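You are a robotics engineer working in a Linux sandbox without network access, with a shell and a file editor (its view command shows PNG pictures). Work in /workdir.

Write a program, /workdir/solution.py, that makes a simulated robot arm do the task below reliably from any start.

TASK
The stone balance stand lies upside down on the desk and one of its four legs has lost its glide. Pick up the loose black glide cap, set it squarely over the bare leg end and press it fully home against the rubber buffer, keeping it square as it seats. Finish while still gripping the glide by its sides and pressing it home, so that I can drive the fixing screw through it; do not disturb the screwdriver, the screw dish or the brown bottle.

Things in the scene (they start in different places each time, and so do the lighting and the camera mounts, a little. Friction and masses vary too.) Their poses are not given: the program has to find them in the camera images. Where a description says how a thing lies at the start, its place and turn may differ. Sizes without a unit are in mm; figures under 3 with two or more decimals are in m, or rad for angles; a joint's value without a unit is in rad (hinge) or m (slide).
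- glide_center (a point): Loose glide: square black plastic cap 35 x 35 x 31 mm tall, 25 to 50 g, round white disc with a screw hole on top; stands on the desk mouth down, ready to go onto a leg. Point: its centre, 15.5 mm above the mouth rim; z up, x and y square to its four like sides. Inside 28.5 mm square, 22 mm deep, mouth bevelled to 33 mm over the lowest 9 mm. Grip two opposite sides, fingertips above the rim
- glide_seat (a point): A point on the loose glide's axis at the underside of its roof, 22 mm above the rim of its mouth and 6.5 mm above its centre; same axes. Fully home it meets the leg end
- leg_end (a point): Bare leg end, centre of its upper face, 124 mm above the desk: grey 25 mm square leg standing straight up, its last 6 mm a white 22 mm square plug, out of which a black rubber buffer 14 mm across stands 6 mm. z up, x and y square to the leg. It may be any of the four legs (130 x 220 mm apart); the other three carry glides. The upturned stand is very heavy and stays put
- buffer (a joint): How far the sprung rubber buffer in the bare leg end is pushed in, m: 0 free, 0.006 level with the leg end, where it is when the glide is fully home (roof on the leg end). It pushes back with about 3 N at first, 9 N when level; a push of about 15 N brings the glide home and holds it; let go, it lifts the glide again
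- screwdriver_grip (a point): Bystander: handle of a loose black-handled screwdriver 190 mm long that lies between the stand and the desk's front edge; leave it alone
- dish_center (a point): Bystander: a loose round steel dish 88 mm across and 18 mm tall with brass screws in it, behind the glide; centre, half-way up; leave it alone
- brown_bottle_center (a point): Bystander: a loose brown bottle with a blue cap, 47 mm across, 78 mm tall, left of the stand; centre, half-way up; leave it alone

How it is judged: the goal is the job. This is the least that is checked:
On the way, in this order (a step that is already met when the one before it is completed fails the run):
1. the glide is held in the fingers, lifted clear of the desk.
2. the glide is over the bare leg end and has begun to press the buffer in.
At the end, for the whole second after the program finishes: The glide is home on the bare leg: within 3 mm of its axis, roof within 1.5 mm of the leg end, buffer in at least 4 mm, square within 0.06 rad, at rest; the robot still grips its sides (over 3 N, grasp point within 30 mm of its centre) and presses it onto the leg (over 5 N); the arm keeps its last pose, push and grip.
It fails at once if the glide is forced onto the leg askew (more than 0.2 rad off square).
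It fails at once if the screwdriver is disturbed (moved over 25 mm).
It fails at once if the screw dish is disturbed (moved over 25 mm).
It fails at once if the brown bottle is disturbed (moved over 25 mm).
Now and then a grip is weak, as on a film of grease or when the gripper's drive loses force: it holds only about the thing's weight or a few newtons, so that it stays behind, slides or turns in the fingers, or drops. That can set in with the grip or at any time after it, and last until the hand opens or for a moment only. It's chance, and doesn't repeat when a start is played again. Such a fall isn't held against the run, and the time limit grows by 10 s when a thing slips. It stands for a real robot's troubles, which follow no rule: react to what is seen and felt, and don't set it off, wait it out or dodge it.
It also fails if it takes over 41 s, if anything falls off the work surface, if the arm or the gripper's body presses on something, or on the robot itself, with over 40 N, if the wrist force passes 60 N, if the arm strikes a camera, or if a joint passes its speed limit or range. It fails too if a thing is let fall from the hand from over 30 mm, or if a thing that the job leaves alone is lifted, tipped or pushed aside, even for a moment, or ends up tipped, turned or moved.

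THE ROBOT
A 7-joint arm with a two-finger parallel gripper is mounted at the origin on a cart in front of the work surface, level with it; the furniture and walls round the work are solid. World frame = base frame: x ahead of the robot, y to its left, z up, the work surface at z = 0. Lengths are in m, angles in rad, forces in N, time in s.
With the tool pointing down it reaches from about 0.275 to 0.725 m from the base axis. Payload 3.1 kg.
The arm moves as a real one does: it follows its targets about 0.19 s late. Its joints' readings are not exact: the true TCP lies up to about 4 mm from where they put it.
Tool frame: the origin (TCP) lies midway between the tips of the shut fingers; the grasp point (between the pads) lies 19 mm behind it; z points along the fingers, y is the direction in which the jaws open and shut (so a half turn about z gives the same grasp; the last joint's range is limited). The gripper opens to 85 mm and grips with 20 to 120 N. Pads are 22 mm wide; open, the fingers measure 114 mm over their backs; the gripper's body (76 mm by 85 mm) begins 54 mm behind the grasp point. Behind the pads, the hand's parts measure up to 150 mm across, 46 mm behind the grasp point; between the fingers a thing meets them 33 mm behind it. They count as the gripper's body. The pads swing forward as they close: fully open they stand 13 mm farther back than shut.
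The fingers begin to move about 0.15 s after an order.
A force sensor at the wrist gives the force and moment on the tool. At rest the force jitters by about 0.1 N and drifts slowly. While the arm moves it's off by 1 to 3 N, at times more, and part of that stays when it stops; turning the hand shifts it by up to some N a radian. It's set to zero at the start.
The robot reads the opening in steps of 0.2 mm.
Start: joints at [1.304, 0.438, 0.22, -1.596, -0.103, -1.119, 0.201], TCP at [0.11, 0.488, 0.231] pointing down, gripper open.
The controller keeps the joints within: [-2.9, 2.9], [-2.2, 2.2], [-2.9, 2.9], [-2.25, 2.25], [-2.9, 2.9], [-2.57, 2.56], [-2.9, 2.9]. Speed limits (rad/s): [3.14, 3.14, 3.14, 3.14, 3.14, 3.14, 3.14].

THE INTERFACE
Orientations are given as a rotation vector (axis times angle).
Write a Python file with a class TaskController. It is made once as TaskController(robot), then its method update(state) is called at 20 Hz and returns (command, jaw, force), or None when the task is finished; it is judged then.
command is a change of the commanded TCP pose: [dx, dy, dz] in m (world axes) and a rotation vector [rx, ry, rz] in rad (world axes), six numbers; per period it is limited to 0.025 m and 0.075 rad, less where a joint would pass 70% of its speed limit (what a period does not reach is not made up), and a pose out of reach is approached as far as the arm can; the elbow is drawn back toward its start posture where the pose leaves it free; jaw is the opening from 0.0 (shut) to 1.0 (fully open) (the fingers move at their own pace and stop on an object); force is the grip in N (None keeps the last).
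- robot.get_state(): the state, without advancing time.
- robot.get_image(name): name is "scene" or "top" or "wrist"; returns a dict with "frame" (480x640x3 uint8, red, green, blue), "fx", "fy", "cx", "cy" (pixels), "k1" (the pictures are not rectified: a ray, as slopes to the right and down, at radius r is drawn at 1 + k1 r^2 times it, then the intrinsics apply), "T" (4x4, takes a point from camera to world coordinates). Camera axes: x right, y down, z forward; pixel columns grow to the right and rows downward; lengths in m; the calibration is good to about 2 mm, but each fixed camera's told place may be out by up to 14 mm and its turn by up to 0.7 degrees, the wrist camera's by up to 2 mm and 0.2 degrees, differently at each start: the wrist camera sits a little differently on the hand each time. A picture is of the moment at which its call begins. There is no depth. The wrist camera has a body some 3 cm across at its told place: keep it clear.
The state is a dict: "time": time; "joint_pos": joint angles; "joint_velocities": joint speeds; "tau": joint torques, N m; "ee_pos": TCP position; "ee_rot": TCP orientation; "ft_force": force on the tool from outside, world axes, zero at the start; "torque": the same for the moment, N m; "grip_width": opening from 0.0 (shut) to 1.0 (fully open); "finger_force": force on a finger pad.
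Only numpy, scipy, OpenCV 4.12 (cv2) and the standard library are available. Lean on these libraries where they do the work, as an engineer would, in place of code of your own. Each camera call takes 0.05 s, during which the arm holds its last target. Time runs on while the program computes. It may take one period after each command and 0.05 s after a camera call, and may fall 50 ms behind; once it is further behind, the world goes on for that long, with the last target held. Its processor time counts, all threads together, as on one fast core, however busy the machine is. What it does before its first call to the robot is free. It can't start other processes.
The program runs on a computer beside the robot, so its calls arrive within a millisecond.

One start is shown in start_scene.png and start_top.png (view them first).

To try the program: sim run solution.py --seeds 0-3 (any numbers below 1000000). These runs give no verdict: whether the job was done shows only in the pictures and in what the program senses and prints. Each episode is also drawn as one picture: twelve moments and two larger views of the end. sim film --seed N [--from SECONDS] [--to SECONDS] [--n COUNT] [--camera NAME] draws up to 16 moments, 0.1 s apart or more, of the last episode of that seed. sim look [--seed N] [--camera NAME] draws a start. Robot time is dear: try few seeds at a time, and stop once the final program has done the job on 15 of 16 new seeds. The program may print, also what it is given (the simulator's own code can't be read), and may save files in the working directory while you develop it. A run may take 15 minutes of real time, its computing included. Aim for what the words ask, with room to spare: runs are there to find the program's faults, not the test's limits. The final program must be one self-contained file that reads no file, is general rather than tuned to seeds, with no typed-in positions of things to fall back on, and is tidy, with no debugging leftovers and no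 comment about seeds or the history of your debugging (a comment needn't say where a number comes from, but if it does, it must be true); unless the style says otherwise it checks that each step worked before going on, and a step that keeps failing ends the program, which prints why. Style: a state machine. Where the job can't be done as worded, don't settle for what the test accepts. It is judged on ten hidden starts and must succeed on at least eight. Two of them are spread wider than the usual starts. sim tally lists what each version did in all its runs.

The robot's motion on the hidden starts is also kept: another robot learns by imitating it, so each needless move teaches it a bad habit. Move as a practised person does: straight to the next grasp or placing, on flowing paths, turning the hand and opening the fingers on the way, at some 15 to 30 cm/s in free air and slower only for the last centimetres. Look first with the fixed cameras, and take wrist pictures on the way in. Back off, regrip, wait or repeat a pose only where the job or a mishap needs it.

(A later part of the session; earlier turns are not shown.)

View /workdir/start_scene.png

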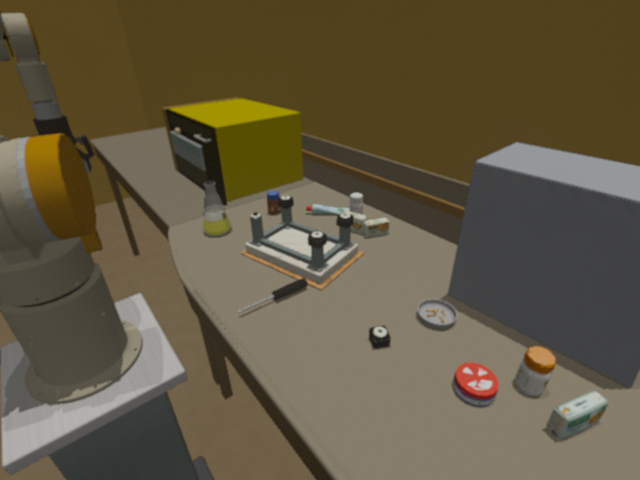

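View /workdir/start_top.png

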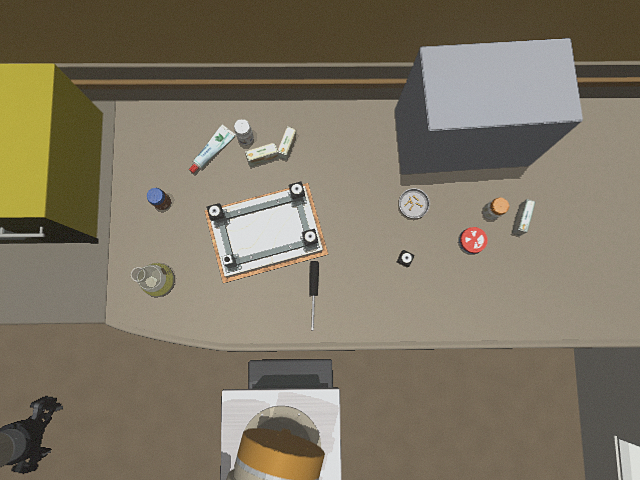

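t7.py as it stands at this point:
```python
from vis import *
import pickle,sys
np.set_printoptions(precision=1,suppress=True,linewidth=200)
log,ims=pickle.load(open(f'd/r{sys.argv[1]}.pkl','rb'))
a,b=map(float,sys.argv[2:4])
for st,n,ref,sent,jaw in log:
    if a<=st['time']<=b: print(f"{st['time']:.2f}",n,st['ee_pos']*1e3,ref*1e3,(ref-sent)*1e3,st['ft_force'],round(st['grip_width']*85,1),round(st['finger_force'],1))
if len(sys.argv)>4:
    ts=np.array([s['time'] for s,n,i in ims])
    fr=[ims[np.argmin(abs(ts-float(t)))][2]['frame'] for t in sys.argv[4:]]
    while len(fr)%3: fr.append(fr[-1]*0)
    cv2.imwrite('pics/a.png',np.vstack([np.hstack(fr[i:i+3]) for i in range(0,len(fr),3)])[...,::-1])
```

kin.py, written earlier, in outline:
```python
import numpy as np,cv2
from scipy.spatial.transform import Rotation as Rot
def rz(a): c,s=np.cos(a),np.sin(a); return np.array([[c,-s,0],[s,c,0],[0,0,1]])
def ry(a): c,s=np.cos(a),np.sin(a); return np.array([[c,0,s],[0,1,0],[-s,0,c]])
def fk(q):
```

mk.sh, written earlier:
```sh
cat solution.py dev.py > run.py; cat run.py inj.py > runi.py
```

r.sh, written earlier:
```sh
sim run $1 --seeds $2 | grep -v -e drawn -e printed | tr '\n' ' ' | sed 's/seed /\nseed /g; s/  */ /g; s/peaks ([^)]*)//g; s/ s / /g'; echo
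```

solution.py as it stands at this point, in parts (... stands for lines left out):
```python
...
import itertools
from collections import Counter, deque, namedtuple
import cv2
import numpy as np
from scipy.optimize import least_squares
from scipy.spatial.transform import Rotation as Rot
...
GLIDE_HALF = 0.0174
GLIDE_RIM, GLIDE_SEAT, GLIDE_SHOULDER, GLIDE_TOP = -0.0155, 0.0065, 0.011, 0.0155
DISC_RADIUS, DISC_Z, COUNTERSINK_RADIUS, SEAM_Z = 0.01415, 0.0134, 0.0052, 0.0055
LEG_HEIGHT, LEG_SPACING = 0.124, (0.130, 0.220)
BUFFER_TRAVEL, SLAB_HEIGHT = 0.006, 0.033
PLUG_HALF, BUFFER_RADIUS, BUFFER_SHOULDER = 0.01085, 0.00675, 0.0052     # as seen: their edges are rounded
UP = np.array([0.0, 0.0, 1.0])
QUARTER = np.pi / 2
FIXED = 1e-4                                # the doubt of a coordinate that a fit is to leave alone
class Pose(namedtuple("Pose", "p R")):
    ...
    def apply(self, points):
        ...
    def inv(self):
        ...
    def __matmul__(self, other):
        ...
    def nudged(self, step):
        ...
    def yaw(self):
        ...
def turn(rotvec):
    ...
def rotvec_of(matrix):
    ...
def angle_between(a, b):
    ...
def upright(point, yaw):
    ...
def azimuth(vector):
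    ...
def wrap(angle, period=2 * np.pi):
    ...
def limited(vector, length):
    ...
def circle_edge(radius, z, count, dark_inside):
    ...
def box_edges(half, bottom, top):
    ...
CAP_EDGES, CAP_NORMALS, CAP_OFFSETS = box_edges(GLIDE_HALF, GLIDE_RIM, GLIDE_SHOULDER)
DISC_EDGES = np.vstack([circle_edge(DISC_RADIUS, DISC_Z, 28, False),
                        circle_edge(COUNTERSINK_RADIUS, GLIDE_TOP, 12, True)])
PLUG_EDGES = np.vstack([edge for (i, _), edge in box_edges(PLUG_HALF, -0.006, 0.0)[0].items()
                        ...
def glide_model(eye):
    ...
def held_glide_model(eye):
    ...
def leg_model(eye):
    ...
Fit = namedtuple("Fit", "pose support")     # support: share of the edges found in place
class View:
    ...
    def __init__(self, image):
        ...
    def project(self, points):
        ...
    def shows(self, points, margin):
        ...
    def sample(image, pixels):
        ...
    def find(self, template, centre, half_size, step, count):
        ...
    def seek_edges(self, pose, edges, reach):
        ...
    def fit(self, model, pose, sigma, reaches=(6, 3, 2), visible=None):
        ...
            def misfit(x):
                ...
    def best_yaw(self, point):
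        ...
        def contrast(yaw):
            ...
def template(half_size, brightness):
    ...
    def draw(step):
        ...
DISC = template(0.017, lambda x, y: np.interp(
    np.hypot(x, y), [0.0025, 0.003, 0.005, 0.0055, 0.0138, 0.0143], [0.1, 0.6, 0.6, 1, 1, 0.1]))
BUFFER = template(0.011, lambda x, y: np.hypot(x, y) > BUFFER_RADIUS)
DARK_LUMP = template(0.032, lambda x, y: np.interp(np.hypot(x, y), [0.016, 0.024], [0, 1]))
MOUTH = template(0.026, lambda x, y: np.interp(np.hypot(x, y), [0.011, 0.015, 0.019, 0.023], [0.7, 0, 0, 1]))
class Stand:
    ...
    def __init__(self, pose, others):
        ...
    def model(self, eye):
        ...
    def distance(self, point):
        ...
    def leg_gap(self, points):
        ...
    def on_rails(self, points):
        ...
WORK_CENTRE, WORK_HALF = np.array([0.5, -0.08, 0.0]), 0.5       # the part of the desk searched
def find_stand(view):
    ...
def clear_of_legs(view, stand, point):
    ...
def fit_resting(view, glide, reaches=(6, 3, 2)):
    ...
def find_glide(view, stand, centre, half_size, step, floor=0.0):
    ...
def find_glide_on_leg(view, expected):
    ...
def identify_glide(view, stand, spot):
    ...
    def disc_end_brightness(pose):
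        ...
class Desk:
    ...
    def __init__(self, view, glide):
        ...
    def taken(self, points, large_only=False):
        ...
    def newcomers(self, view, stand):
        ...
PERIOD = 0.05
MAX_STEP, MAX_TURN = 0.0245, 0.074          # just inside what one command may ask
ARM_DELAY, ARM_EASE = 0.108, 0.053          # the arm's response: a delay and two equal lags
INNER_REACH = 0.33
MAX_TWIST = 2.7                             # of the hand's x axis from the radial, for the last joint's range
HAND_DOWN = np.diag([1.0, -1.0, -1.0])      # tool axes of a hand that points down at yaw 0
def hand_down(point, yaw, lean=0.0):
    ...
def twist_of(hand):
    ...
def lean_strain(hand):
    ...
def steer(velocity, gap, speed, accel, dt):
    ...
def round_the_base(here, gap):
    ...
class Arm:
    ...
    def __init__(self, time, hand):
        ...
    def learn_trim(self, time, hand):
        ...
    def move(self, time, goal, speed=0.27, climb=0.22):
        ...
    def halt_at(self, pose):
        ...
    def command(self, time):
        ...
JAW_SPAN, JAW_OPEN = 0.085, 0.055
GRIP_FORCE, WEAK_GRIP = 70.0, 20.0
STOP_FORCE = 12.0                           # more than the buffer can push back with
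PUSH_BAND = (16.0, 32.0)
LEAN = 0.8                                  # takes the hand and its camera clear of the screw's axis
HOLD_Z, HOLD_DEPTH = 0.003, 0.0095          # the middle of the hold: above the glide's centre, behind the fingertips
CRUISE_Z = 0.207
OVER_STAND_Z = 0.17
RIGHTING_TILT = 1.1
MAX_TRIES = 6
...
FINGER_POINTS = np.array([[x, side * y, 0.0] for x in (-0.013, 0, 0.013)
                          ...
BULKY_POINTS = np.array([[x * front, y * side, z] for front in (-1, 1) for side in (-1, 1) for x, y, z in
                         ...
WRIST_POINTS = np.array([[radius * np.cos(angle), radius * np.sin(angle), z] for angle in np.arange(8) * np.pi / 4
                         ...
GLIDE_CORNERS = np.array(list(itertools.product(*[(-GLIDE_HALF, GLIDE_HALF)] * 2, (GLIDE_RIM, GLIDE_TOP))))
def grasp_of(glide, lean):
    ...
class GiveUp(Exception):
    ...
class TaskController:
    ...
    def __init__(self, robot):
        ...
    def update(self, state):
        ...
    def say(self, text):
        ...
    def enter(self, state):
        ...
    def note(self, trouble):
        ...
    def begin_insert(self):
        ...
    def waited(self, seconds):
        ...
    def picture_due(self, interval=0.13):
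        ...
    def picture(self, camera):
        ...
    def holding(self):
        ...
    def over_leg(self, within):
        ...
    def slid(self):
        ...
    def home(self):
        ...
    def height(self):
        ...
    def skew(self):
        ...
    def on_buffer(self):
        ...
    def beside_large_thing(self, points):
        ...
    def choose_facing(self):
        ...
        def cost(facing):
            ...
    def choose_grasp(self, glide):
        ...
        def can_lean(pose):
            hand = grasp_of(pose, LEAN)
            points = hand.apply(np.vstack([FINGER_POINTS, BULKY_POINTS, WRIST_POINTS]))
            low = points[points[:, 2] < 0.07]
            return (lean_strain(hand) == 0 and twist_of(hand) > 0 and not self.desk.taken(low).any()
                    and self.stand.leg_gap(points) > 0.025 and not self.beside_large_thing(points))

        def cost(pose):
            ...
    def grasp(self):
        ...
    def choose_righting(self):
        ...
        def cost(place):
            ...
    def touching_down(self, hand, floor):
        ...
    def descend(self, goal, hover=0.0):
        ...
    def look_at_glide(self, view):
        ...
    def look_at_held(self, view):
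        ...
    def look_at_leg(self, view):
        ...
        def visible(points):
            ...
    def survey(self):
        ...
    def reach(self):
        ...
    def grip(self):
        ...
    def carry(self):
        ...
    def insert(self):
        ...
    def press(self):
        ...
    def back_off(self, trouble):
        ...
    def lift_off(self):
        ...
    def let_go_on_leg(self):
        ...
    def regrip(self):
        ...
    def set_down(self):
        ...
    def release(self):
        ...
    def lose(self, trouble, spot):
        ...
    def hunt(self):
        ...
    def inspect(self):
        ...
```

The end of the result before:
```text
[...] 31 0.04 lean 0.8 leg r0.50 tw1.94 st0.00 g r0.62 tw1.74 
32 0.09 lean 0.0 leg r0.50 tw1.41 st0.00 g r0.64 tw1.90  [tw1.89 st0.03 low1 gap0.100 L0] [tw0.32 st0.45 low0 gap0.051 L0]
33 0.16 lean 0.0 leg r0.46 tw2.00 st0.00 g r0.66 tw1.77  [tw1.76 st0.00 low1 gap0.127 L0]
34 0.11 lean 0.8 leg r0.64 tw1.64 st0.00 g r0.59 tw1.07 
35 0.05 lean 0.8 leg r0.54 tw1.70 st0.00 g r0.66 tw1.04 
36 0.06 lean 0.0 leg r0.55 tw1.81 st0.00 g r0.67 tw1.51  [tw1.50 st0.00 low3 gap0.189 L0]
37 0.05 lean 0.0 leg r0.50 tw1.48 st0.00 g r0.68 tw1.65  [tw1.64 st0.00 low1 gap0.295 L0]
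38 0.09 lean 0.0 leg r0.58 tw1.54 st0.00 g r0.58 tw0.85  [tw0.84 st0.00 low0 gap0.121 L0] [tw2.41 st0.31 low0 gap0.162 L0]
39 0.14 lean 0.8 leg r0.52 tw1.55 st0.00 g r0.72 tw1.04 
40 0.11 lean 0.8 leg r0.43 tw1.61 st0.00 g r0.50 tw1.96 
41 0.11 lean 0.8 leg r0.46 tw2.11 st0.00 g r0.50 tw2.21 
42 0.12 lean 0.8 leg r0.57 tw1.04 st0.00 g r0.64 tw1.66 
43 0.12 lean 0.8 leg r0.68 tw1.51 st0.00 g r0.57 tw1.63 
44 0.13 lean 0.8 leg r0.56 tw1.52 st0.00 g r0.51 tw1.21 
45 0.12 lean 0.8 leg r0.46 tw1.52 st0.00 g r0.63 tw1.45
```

```bash
cd /workdir && sed -i 's/lean_strain(hand) == 0 and/lean_strain(hand) < 0.1 and/' solution.py && sh mk.sh && sh r.sh run.py 3,4,10; ls -t pics | head -3
```

```text

seed 3: ran (12.97 s, 0.23 of it while the program computed) : {'wrist_N': 20.54, 'joint_speed': 0.31} 0.05 reach 4.78 grip 5.17 carry 7.22 insert 8.03 regrip 9.88 grip 10.28 insert 11.22 press 11.68 home: push 17.5 N, grip 72 N, 0.017 rad off square, -0.5 mm from the height seen maxF {'reach': 3, 'grip': 1, 'carry': 17, 'insert': 9, 'regrip': 5, 'press': 18, 'done': 19} held [-3.6695 -0.0143 -5.5436] q [-0.9 0.2 -0.1 -2. -0.3 -1.4 -2.2] [ 1.3 1.1 0.6 -1.1 0.2 -0.7 0.2] log 342867 
seed 4: ran (10.71 s, 0.11 of it while the program computed) : {'wrist_N': 22.19, 'joint_speed': 0.39} 0.05 reach 4.71 grip 5.11 carry 7.61 insert 8.81 press 9.41 home: push 22.0 N, grip 73 N, 0.024 rad off square, +1.0 mm from the height seen maxF {'reach': 4, 'grip': 1, 'carry': 11, 'insert': 8, 'press': 22, 'done': 22} held [-3.5449 -0.0998 -4.8991] q [-1.3 0.2 -0.2 -2. -0.1 -1.7 -2. ] [ 1.3 1.1 1. -0.8 0.6 -0.7 0.5] log 339093 
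seed 10: ran (10.63 s, 0.08 of it while the program computed) : {'wrist_N': 27.91, 'joint_speed': 0.4} 0.05 reach 4.43 grip 4.83 carry 7.48 insert 8.78 press 9.33 home: push 25.4 N, grip 73 N, 0.010 rad off square, +0.1 mm from the height seen maxF {'reach': 4, 'grip': 1, 'carry': 15, 'insert': 9, 'press': 28, 'done': 27} held [-1.6603 -1.3237 -3.6432] q [-1.2 0.2 -0.2 -2. -0.1 -1.7 -2.3] [ 1.3 1.2 0.6 -1.1 0.4 -0.9 0.2] log 329244 3 run 
film_156_10.png
film_156_4.png
film_156_3.png
```

View /workdir/pics/film_156_4.png

```bash
cd /workdir && python3 t7.py 339093 3.4 9.5 3.6 4.2 4.6 5.2 6.2 6.6 7.0 7.5 9.4 | awk 'NR%2==0'
```

View /workdir/pics/a.png

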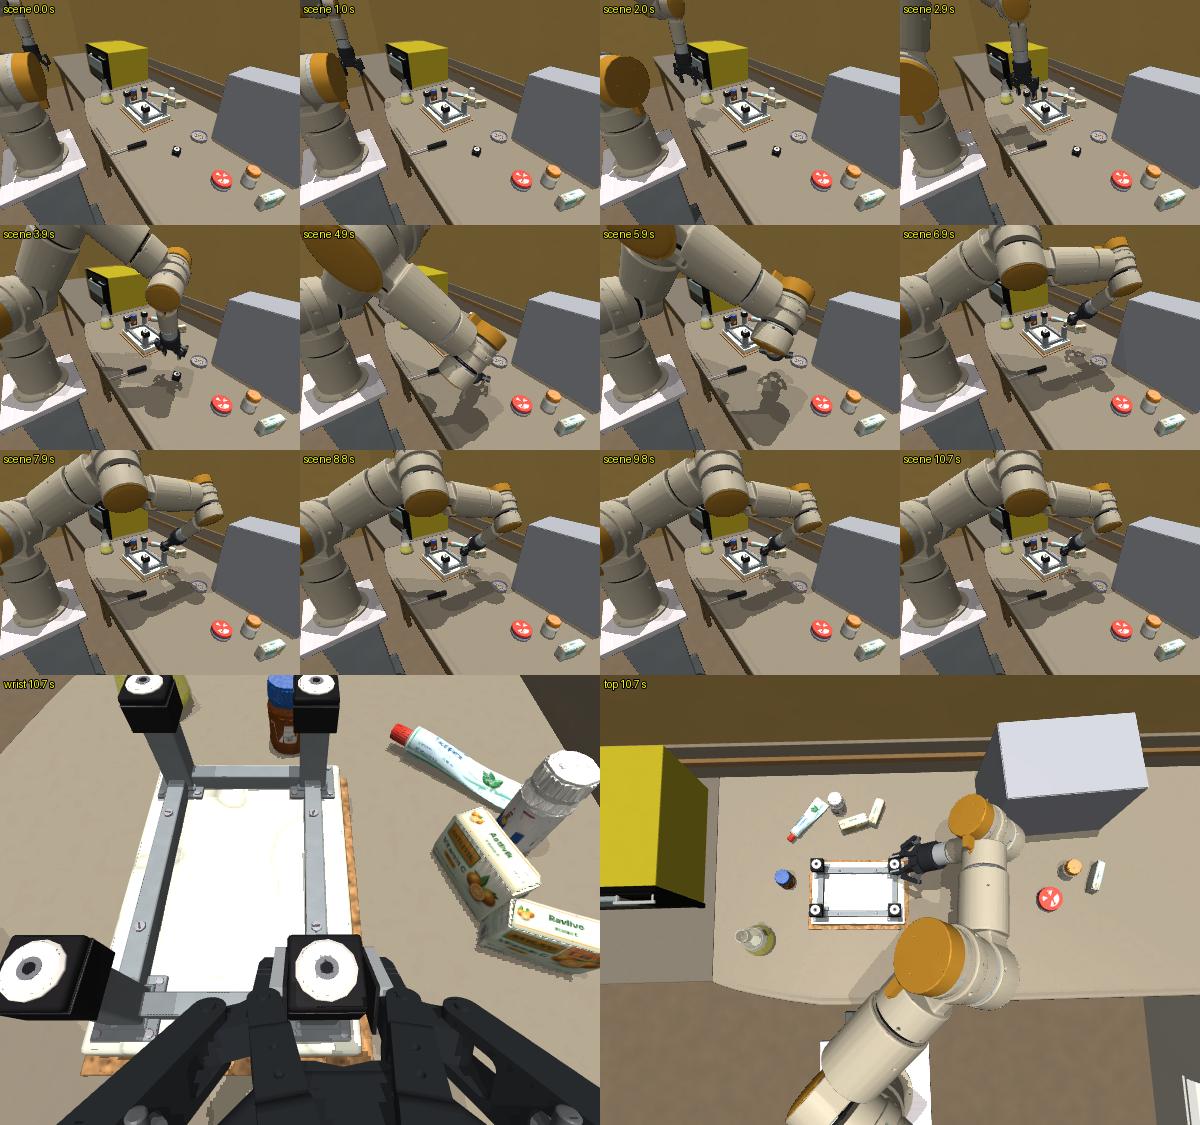

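```text
3.46 reach [ 457.4 -215.9  170. ] [ 488.5 -273.3  137. ] [0.7 1.2 5. ] [ 0.1 -0.7 -1.6] 55.0 0.0
3.61 reach [ 475.9 -251.4  150.2] [ 501.2 -297.4  118.9] [0.6 1.3 5. ] [ 1.5  1.4 -0.4] 55.0 0.0
3.71 reach [ 487.  -269.6  137.8] [ 509.9 -313.5   98.3] [0.4 1.3 4.9] [1.4 1.5 2. ] 55.0 0.0
3.86 reach [ 498.9 -293.6  116.9] [ 513.5 -320.2   84.4] [0.1 1.6 4.8] [-1.8 -0.5  0.4] 55.0 0.0
4.01 reach [ 508.3 -309.4   94.5] [ 516.7 -325.3   65.7] [0.1 2.3 4.6] [-0.1 -1.  -3.1] 55.0 0.0
4.11 reach [ 512.7 -319.3   83.4] [ 517.9 -326.4   42. ] [-0.3  2.2  4.3] [ 1.5 -0.2  0. ] 55.0 0.0
4.26 reach [ 514.4 -328.8   63. ] [ 518.2 -326.5   28.7] [-1.1  0.4  4.1] [-1.2 -0.3 -1.8] 55.0 0.0
4.41 reach [ 516.2 -328.8   39.8] [ 518.5 -326.1   16.5] [-1.3 -0.6  3.9] [-0.3 -1.  -1. ] 55.0 0.0
4.51 reach [ 517.  -327.4   28.5] [ 518.6 -326.1   12.6] [-1.7 -0.6  3.6] [ 1.4  0.  -0.4] 55.0 0.0
4.61 reach [ 517.6 -324.8   19.1] [ 518.6 -326.1   10.9] [-1.9  0.2  3.2] [ 0.3  0.3 -1.1] 55.0 0.0
4.71 grip [ 519.6 -323.4   14.5] [ 518.6 -326.    10.3] [-1.4  1.2  3.2] [ 0.5  0.5 -1. ] 55.0 0.0
4.81 grip [ 521.4 -324.5   13.2] [ 518.6 -326.    10.1] [-0.3  1.5  3.8] [ 0.3 -0.3  0. ] 55.0 0.0
4.91 grip [ 521.5 -325.8   12.3] [ 517.4 -326.7   11.4] [0.6 1.3 4.3] [ 0.2  0.3 -0.6] 55.0 0.0
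5.01 grip [ 520.7 -327.3   11.7] [ 516.9 -327.    11.9] [1.1 0.8 4.6] [-0.2  0.9 -0.6] 41.8 0.0
5.16 carry [ 519.8 -329.    11.9] [ 517.4 -326.7   13.4] [ 1.8 -0.   4.8] [1.5 0.2 4.2] 33.6 70.9
5.26 carry [ 519.1 -328.5   11.9] [ 518.4 -326.2   31.6] [ 1.8 -0.   4.8] [ 2.  -2.3 10.5] 33.6 71.4
5.41 carry [ 517.5 -326.    12.3] [ 520.6 -322.7   53. ] [1.8 0.2 4.6] [-0.1  0.2 -2.5] 33.6 70.7
5.56 carry [ 516.4 -326.8   32.2] [ 529.4 -308.4   86. ] [1.  0.1 4.5] [ 0.5  0.5 -0.4] 33.6 70.6
5.66 carry [ 517.8 -325.2   51. ] [ 541.3 -289.2  119. ] [1.1 0.7 6.3] [-1.3  0.9 -1.8] 33.6 70.6
5.81 carry [ 527.4 -307.7   83.5] [ 549.8 -275.3  140.2] [-0.1 -0.4  4.3] [1.  0.3 0.6] 33.6 70.6
5.96 carry [ 540.8 -288.5  117.4] [ 561.5 -256.5  163.7] [-0.3 -0.4  4.2] [ 0.1 -0.5 -0.3] 33.6 70.6
6.06 carry [ 548.9 -276.1  136.1] [ 572.1 -239.2  173.6] [-0.2 -0.4  4.1] [ 0.2  0.8 -2.2] 33.6 70.7
6.21 carry [ 565.1 -255.6  164.6] [ 592.2 -206.6  181.6] [-0.2 -0.4  4.2] [2.1 1.2 0.5] 33.6 70.7
6.31 carry [ 573.5 -241.1  172.9] [ 610.8 -182.   182.8] [ 0.1 -0.5  4.5] [-2.1 -2.3 -1.5] 33.6 70.7
6.46 carry [ 593.5 -208.1  181.7] [ 621.4 -170.3  182.7] [ 0.2 -0.5  4.8] [-0.3  0.7 -1.9] 33.6 70.7
6.61 carry [ 612.3 -184.4  183.1] [ 633.1 -146.3  182.7] [ 0.4 -0.6  5. ] [ 1.6  0.5 -1. ] 33.6 70.7
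6.71 carry [ 621.5 -171.8  182.6] [ 638.2 -115.2  182.7] [ 0.7 -0.7  4.9] [-0.5 -1.5 -0.8] 33.6 70.7
6.86 carry [ 633.2 -144.9  181.8] [640.3 -99.2 182.6] [ 1.  -0.7  4.5] [ 0.7  1.  -0.6] 33.6 70.7
7.01 carry [ 637.  -116.3  179.5] [642.7 -82.1 182.6] [ 0.7 -0.7  3.5] [ 2.2  0.4 -1.4] 33.6 70.7
7.11 carry [639.5 -98.9 180.3] [644.  -72.5 179.5] [ 0.5 -0.5  2.7] [-0.2  0.3 -1.8] 33.6 70.7
7.26 carry [642.6 -82.3 182.9] [644.4 -69.6 171.6] [ 0.5 -0.3  3.1] [0.  0.8 0.2] 33.6 70.7
7.41 carry [644.5 -73.4 178.4] [644.6 -67.9 154.6] [ 0.8 -0.3  3.2] [ 0.8  0.2 -1.2] 33.6 70.7
7.51 carry [645.8 -71.1 173.3] [644.7 -67.5 146. ] [ 1.2 -0.6  3.4] [ 0.5 -0.6  1. ] 33.6 70.7
7.66 insert [645.  -67.8 157.8] [644.7 -67.5 142.2] [ 1.3 -0.4  4.1] [ 0.3  1.1 -0.5] 33.6 70.7
7.81 insert [644.8 -66.  147.7] [644.7 -67.4 134.1] [1.3 0.2 4.3] [ 0.9 -0.4 -1.6] 33.6 70.7
7.91 insert [645.2 -65.8 143. ] [644.7 -67.5 127.4] [1.5 0.8 4.4] [ 0.6  0.9 -0.4] 33.6 70.7
8.06 insert [644.6 -66.6 134.1] [644.7 -67.5 123.5] [1.3 0.9 4.3] [ 0.5 -0.3 -0.8] 33.6 70.7
8.21 insert [644.5 -67.1 127. ] [644.7 -67.5 117.9] [1.3 1.  4.2] [ 0.8 -0.6 -1.1] 33.6 70.7
8.31 insert [644.6 -67.3 123.3] [644.7 -67.5 114.8] [1.2 1.  4. ] [ 0.9  0.1 -0.2] 33.6 70.7
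8.46 insert [644.3 -67.2 118.3] [644.7 -67.5 114.1] [1.2 1.  4. ] [-0.5 -0.7  3.7] 33.6 71.1
8.61 insert [644.3 -67.2 115.5] [644.7 -67.5 113. ] [1.2 1.  4. ] [ 0.6 -2.5  6.1] 33.6 71.4
8.71 insert [644.3 -67.2 114.4] [644.7 -67.5 112.3] [1.2 1.  4. ] [ 1.1 -2.7  7.4] 33.6 71.4
8.81 press [644.3 -67.1 113.7] [644.7 -67.5 113. ] [1.2 1.  4. ] [ 0.9 -4.8 12.5] 33.6 72.2
8.91 press [644.3 -67.1 113.6] [644.7 -67.5 113. ] [1.2 1.  4. ] [ 1.2 -4.1 17.3] 33.6 72.6
9.01 press [644.3 -67.2 113.6] [644.7 -67.5 113. ] [1.2 1.  4. ] [-0.3 -4.  19. ] 33.6 72.7
9.11 press [644.3 -67.2 113.6] [644.7 -67.5 113.6] [1.2 1.  4. ] [-0.7 -3.1 21.1] 33.6 72.8
9.21 press [644.3 -67.2 113.6] [644.7 -67.5 113.8] [1.2 1.  4. ] [-1.6 -3.5 21.7] 33.6 72.8
9.31 press [644.3 -67.2 113.6] [644.7 -67.5 113.8] [1.2 1.  4. ] [-2.2 -3.6 21.2] 33.6 72.8
```

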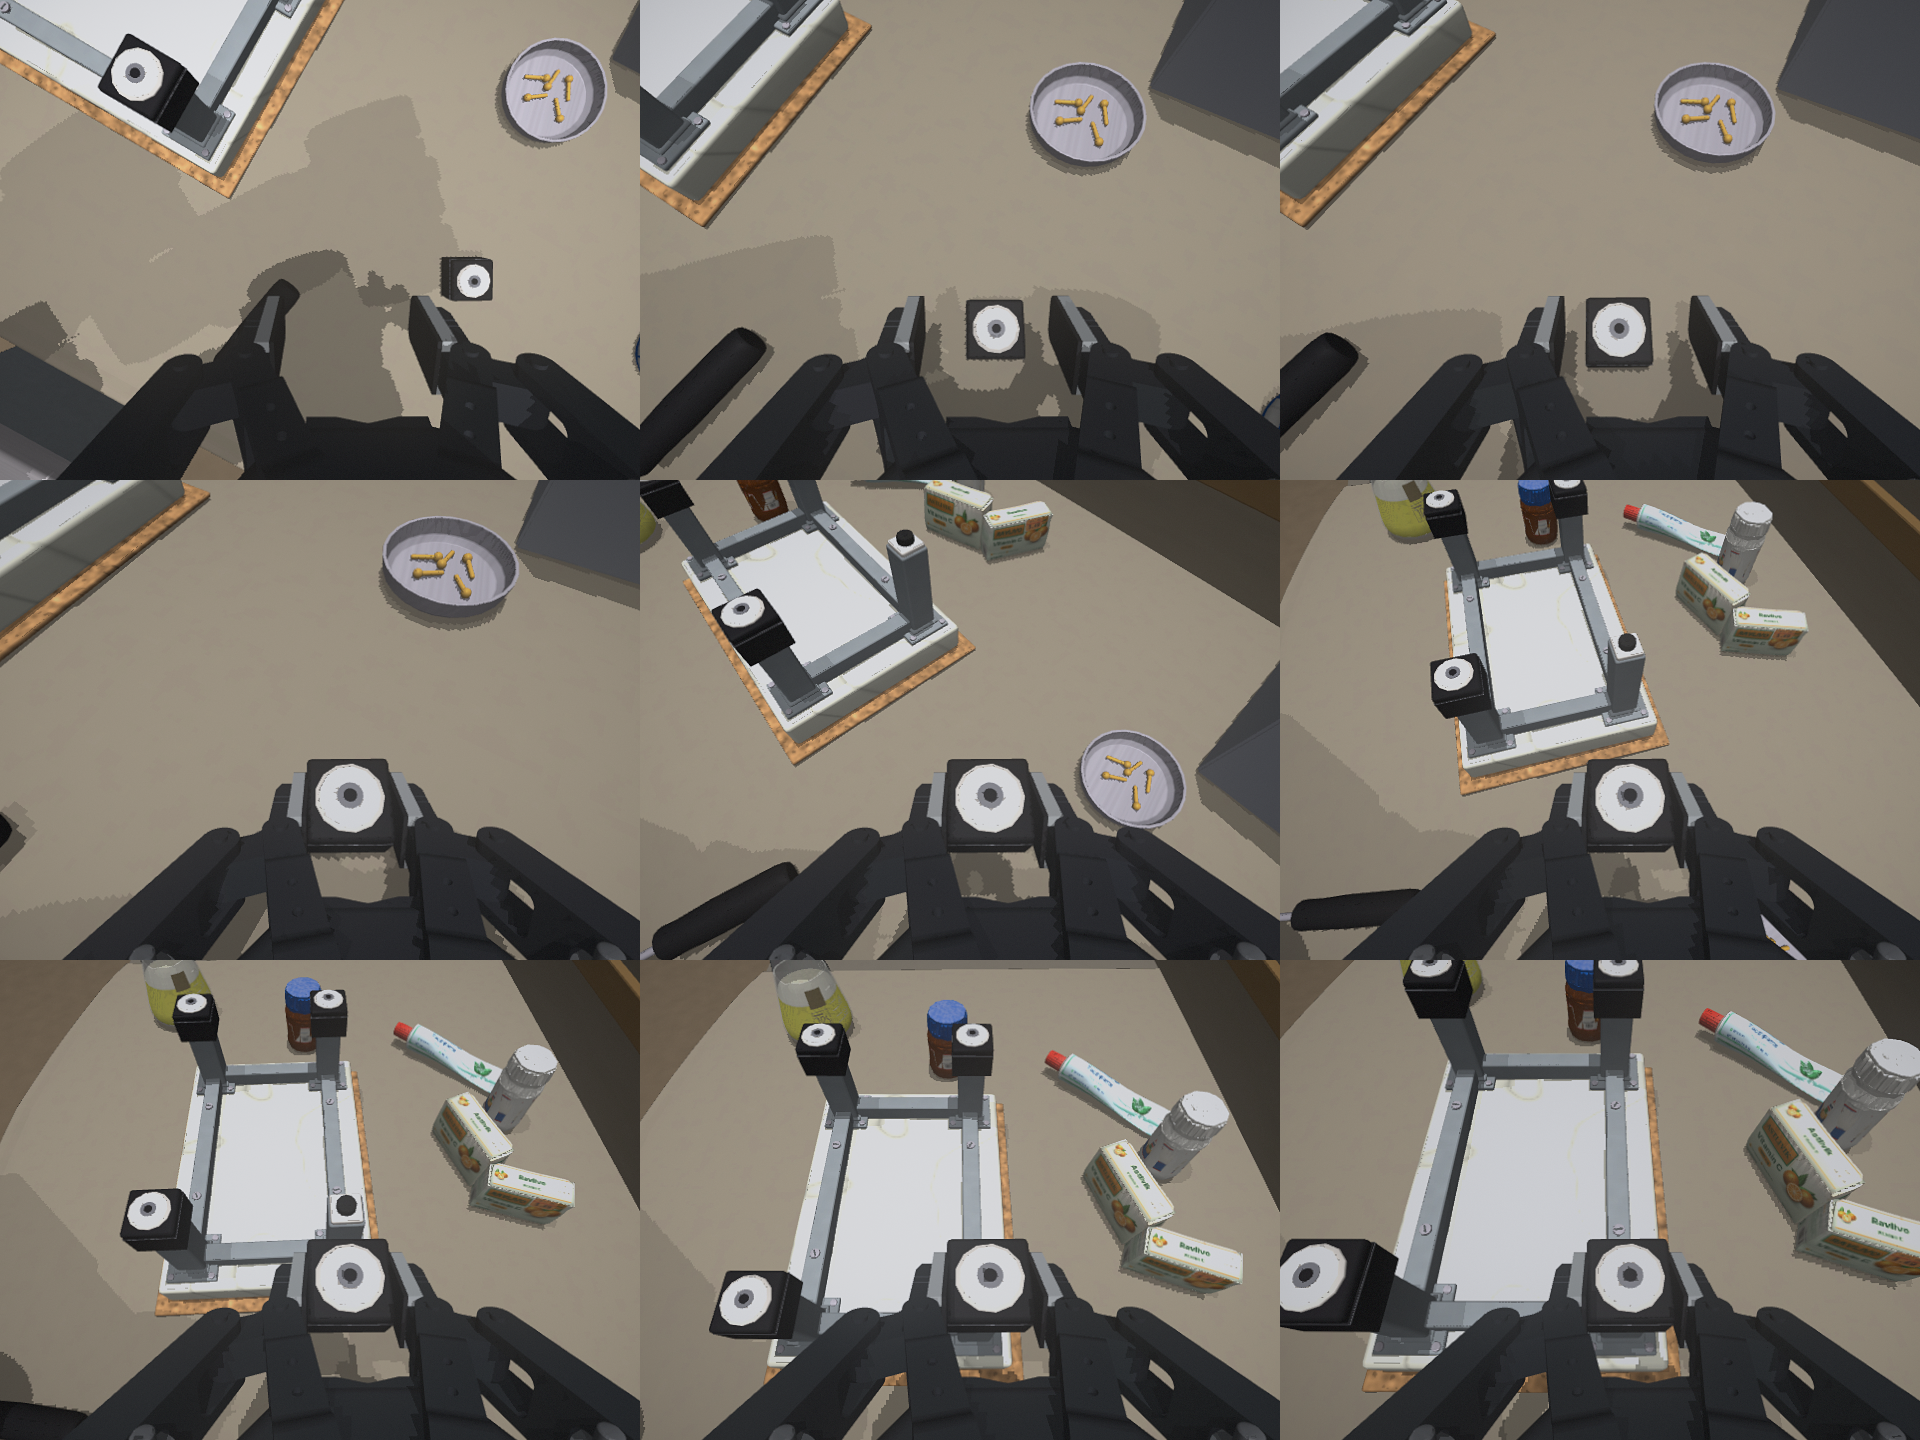

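```bash
cd /workdir && cat > k6.py <<'E'
import pickle,glob
from solution import *
np.set_printoptions(precision=3,suppress=True,linewidth=200)
# box geometry from two cameras
x=pickle.load(open('d/s0.pkl','rb'))
ims=[x['top']['frame'],x['scene']['frame']]
cv2.imwrite('pics/a.png',np.hstack(ims)[...,::-1])
for i in range(16):
    x=pickle.load(open(f'd/s{i}.pkl','rb')); print(x['scene']['T'][:3,3],end=' ')
E
python3 k6.py
```

View /workdir/pics/a.png

```text
[ 0.086 -0.726  0.55 ] [ 0.106 -0.706  0.545] [ 0.079 -0.72   0.55 ] [ 0.091 -0.707  0.555] [ 0.097 -0.698  0.573] [ 0.097 -0.694  0.547] [ 0.106 -0.692  0.574] [ 0.07  -0.713  0.541] [ 0.076 -0.702  0.564] [ 0.078 -0.69   0.546] [ 0.073 -0.698  0.546] [ 0.072 -0.701  0.564] [ 0.101 -0.705  0.557] [ 0.087 -0.702  0.547] [ 0.089 -0.704  0.543] [ 0.065 -0.712  0.538]
```

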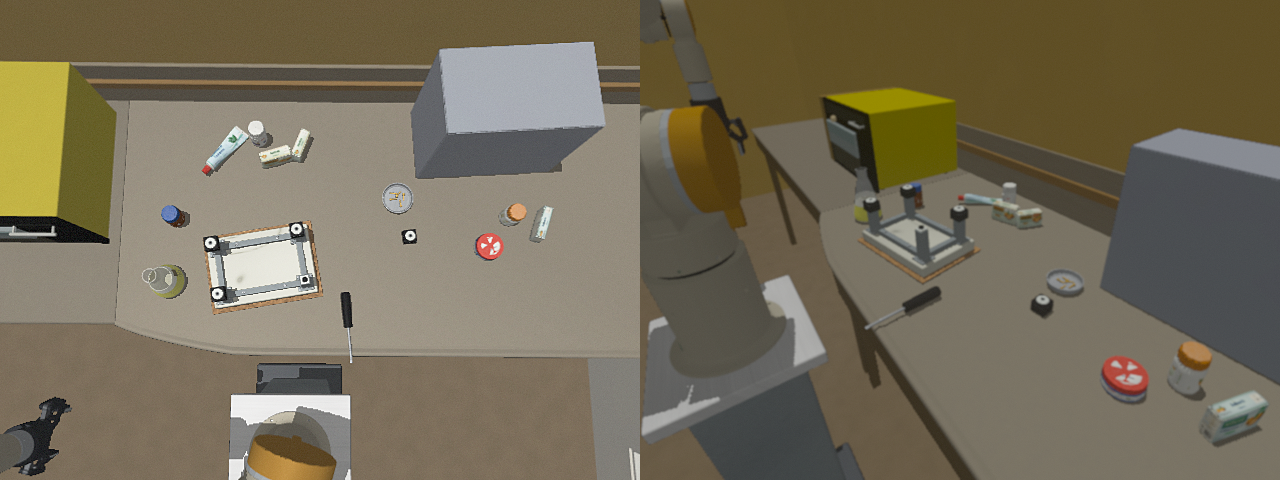

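```bash
cd /workdir && cat > k7.py <<'E'
import pickle,sys
import solution as S
from solution import *
from kin import fk,step,Q0,LIM
np.set_printoptions(precision=2,suppress=True,linewidth=200)
x=pickle.load(open('d/s0.pkl','rb')); v=View(x['top'])
def back(px,z): return least_squares(lambda p:v.project(np.r_[p,z])-px,[.5,0]).x
a=back([417,177],0); H=least_squares(lambda z:v.project(np.r_[a,z])-[446,132],[.2]).x[0]
if len(sys.argv)<3: print(a,back([560,170],0),H,back([412,120],0))
BX,BY=a[0]-.02,a[1]+.02
W=np.array([0,1,1,1,1,1,0.]); CAM=np.array([.1,-.7,.55])
def boxd(p): return np.linalg.norm([max(0,BX-p[0]),max(0,p[1]-BY),max(0,p[2]-H)])
class FD:
    def taken(s,p,large_only=False): return ((p[:,0]>BX)&(p[:,1]<BY))*1.
class Mock(TaskController):
    def say(s,t): s.msgs.append((round(s.time,1),t))
    def picture(s,c): s.last_picture=s.time; return None
    def look_at_glide(s,v): s.glide_seen+=1
    def look_at_held(s,v): pass
    def look_at_leg(s,v):
        if np.linalg.norm((s.hand.p-s.stand.pose.p)[:2])<.17: s.leg_seen+=1
    def survey(s):
        s.facing=s.choose_facing(); s.choose_grasp(s.g0); s.lean0=s.lean; s.enter(s.reach)
    def regrip(s):
        s.lean=LEAN; s.glide=s.on_buffer(); s.arm.move(s.time,s.grasp(),climb=.08)
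        if s.waited(2): s.state=None
def run(seed):
    r=np.random.default_rng(seed)
    while 1:
        c=np.array([r.uniform(.42,.64),r.uniform(-.17,.12),LEG_HEIGHT]); yaw=r.uniform(-.4,.4); sx,sy=r.choice([-1,1],2)
        end=c+turn(UP*yaw)@[sx*.065,sy*.11,0]; st=Stand(upright(end,yaw),np.array([[-sx*.13,0,0],[0,-sy*.22,0],[-sx*.13,-sy*.22,0]]))
        g=upright([r.uniform(.33,.64),r.uniform(-.48,-.15),.0155],r.uniform(0,7))
        if np.hypot(*end[:2])<.72 and np.hypot(*g.p[:2])<.725 and st.distance(g.p)>.09 and end[0]>.34 and boxd(end)>.1: break
    m=Mock(None); m.msgs=[]; m.stand=st; m.g0=g; m.desk=FD()
    q=Q0.copy(); p,R,_,P=fk(q); tgt=Pose(p,R); t=0; w=1.; hist=[tgt]*3; out=dict(cam=9,box=9,lim=9,err=0,dq=0,legs=9)
    while t<16:
        p,R,_,P=fk(q)
        o=m.update(dict(time=t,ee_pos=p,ee_rot=rotvec_of(R),ft_force=np.zeros(3),grip_width=w,finger_force=70*(w<.42),joint_velocities=np.zeros(7)))
        if o is None or m.state==m.insert and m.height()<.001: break
        tgt=Pose(tgt.p+o[0][:3],turn(o[0][3:])@tgt.R); hist.append(tgt); h=hist[-4]
        w=max(.41,w+np.clip(o[1]-w,-.06,.06)); qn=step(q,h.p,h.R,.03,W,it=2); out['dq']=max(out['dq'],abs(qn-q).max()*20); q=qn; t+=.05
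        out['err']=max(out['err'],np.linalg.norm(fk(q)[0]-h.p)); out['lim']=min(out['lim'],(LIM-abs(q)).min())
        pts=np.vstack([np.linspace(P[i],P[i+1],4) for i in range(1,6)])
        out['cam']=min(out['cam'],np.linalg.norm(pts-CAM,axis=1).min()-.09)
        out['box']=min([out['box']]+[boxd(k)-.08 for k in P[4:]]+[boxd(p-R[:,2]*d)-.05 for d in (.1,.15,.2)])
        if m.state!=m.regrip and not m.over_leg(.02): out['legs']=min(out['legs'],st.leg_gap(Pose(p,R).apply(np.vstack([BULKY_POINTS,WRIST_POINTS,FINGER_POINTS]))))
    f=grasp_of(m.on_buffer(),LEAN); out['t']=t
    return out,m,f
if __name__=='__main__':
    from multiprocessing import Pool
    def job(s):
        o,m,f=run(s); bad=o['cam']<.08 or o['box']<.025 or o['lim']<.02 or o['err']>.004 or o['dq']>2.2 or o['t']>12.5 or o['legs']<.015
        return m.lean0>0,twist_of(f)<0,(f"{s} "+' '.join(f'{k} {v:.3f}' for k,v in o.items())+f" lean {m.lean0} g{m.g0.p[:2]} tw{twist_of(grasp_of(m.origin or m.glide,0)):.2f} leg{f.p[:2]} tw{twist_of(f):.2f} st{lean_strain(f):.2f} {m.msgs[-1]}") if bad else None
    res=Pool().map(job,range(int(sys.argv[1])))
    print('lean',np.mean([r[0] for r in res]),'neg',np.mean([r[1] for r in res]))
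    for r in res:
        if r[2]: print(r[2])
E
nproc; time OMP_NUM_THREADS=1 python3 k7.py 200
```

```text
4
[ 0.76 -0.35] [ 0.77 -0.76] 0.3377083860518569 [ 0.93 -0.35]
Still running in the background as job /tmp/bash_jobs.1000/05148a4797b2 (pid 4488).
```

```bash
cd /workdir && kill -- -$(cat /tmp/bash_jobs.1000/05148a4797b2/pid); sed -i 's/^import pickle,sys/import pickle,sys,cv2; cv2.setNumThreads(0)/' k7.py; time OMP_NUM_THREADS=1 timeout 60 python3 -c "
import sys;sys.argv=['a']
import k7; o,m,f=k7.run(0); print(o,m.msgs)"; time OMP_NUM_THREADS=1 OPENBLAS_NUM_THREADS=1 timeout 400 python3 k7.py 200
```

```text
[ 0.76 -0.35] [ 0.77 -0.76] 0.3377083860518569 [ 0.93 -0.35]
{'cam': np.float64(0.3517497178134389), 'box': np.float64(0.1363997855299101), 'lim': np.float64(0.20714690485297327), 'err': np.float64(4.83164186455555e-06), 'dq': np.float64(1.4646896734300396), 'legs': np.float64(0.046205042138657816), 't': 8.449999999999985} [(0, 'reach'), (4.0, 'grip'), (4.3, 'carry'), (7.0, 'insert')]
[ 0.76 -0.35] [ 0.77 -0.76] 0.3377083860518569 [ 0.93 -0.35]
lean 0.78 neg 0.07
6 cam 0.398 box 0.038 lim 0.296 err 0.000 dq 0.888 legs 0.015 t 9.950 lean 0.0 g[ 0.64 -0.27] tw1.98 leg[ 0.59 -0.18] tw1.76 st0.00 (7.9, 'regrip')
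12 cam 0.411 box 0.200 lim 0.110 err 0.000 dq 2.244 legs 0.077 t 10.800 lean 0.0 g[ 0.44 -0.4 ] tw0.73 leg[0.39 0.02] tw1.27 st0.00 (8.8, 'regrip')
44 cam 0.427 box 0.108 lim 0.219 err 0.000 dq 1.025 legs 0.013 t 10.750 lean 0.0 g[ 0.49 -0.41] tw1.97 leg[ 0.49 -0.07] tw1.94 st0.00 (8.7, 'regrip')
45 cam 0.208 box 0.023 lim 0.256 err 0.004 dq 2.933 legs 0.043 t 10.600 lean 0.8 g[ 0.53 -0.46] tw1.11 leg[0.67 0.1 ] tw1.68 st0.00 (9.2, 'insert')
49 cam 0.213 box 0.115 lim 0.244 err 0.001 dq 2.379 legs 0.045 t 10.650 lean 0.8 g[ 0.53 -0.48] tw1.45 leg[0.57 0.11] tw1.29 st0.00 (9.2, 'insert')
56 cam 0.252 box 0.032 lim 0.000 err 0.098 dq 11.339 legs 0.018 t 10.100 lean 0.8 g[ 0.5 -0.4] tw1.78 leg[ 0.6  -0.03] tw2.01 st0.00 (8.7, 'insert')
62 cam 0.464 box 0.087 lim 0.259 err 0.000 dq 1.560 legs 0.012 t 9.550 lean 0.0 g[ 0.54 -0.17] tw2.33 leg[ 0.51 -0.07] tw1.93 st0.00 (7.5, 'regrip')
67 cam 0.256 box 0.076 lim 0.249 err 0.004 dq 5.126 legs 0.028 t 9.100 lean 0.8 g[ 0.52 -0.34] tw1.17 leg[ 0.58 -0.24] tw1.97 st0.05 (7.7, 'insert')
82 cam 0.297 box 0.243 lim 0.245 err 0.000 dq 2.307 legs 0.040 t 8.950 lean 0.8 g[ 0.44 -0.2 ] tw0.97 leg[0.58 0.2 ] tw0.96 st0.00 (7.5, 'insert')
83 cam 0.312 box 0.181 lim 0.269 err 0.000 dq 1.228 legs 0.007 t 10.350 lean 0.0 g[ 0.44 -0.4 ] tw0.67 leg[ 0.44 -0.27] tw2.22 st0.00 (8.3, 'regrip')
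85 cam 0.390 box 0.097 lim 0.297 err 0.000 dq 1.077 legs 0.014 t 9.600 lean 0.0 g[ 0.6  -0.22] tw1.97 leg[ 0.49 -0.14] tw1.82 st0.00 (7.6, 'regrip')
92 cam 0.273 box 0.196 lim 0.207 err 0.000 dq 1.464 legs 0.013 t 8.050 lean 0.8 g[ 0.34 -0.2 ] tw2.34 leg[ 0.48 -0.24] tw1.92 st0.00 (6.6, 'insert')
104 cam 0.279 box 0.185 lim 0.255 err 0.000 dq 2.315 legs 0.048 t 8.300 lean 0.8 g[ 0.45 -0.23] tw0.91 leg[ 0.52 -0.06] tw1.45 st0.00 (6.9, 'insert')
123 cam 0.303 box 0.187 lim 0.260 err 0.000 dq 0.984 legs 0.011 t 9.050 lean 0.0 g[ 0.38 -0.21] tw0.68 leg[ 0.48 -0.24] tw1.81 st0.00 (7.0, 'regrip')
127 cam 0.337 box 0.199 lim 0.220 err 0.000 dq 1.638 legs 0.014 t 8.400 lean 0.8 g[ 0.39 -0.17] tw1.83 leg[0.58 0.04] tw1.14 st0.00 (7.0, 'insert')
136 cam 0.252 box 0.068 lim 0.231 err 0.000 dq 1.462 legs 0.004 t 10.450 lean 0.0 g[ 0.59 -0.31] tw2.40 leg[ 0.35 -0.23] tw1.84 st0.00 (8.4, 'regrip')
148 cam 0.549 box 0.127 lim 0.192 err 0.000 dq 1.945 legs 0.000 t 10.700 lean 0.0 g[ 0.64 -0.15] tw0.88 leg[0.39 0.12] tw1.40 st0.00 (8.7, 'regrip')
168 cam 0.236 box 0.187 lim 0.246 err 0.000 dq 1.416 legs 0.008 t 9.900 lean 0.8 g[ 0.52 -0.37] tw1.27 leg[ 0.39 -0.06] tw1.98 st0.00 (8.5, 'insert')
176 cam -0.002 box -0.017 lim 0.000 err 2.838 dq 116.000 legs 0.000 t 14.500 lean 0.8 g[ 0.58 -0.36] tw1.58 leg[0.64 0.  ] tw1.91 st0.07 (14.5, 'stopped: the hand does not get over the bare leg')
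179 cam 0.236 box 0.035 lim 0.176 err 0.022 dq 4.659 legs 0.047 t 9.900 lean 0.8 g[ 0.56 -0.43] tw1.33 leg[ 0.6  -0.02] tw1.97 st0.00 (8.5, 'insert')
197 cam 0.297 box 0.165 lim 0.228 err 0.000 dq 2.234 legs 0.042 t 8.600 lean 0.8 g[ 0.43 -0.19] tw1.01 leg[0.53 0.16] tw1.53 st0.00 (7.2, 'insert')

real	0m5.151s
user	0m1.323s
sys	0m0.251s

real	0m48.035s
user	2m54.371s
sys	0m0.431s
```

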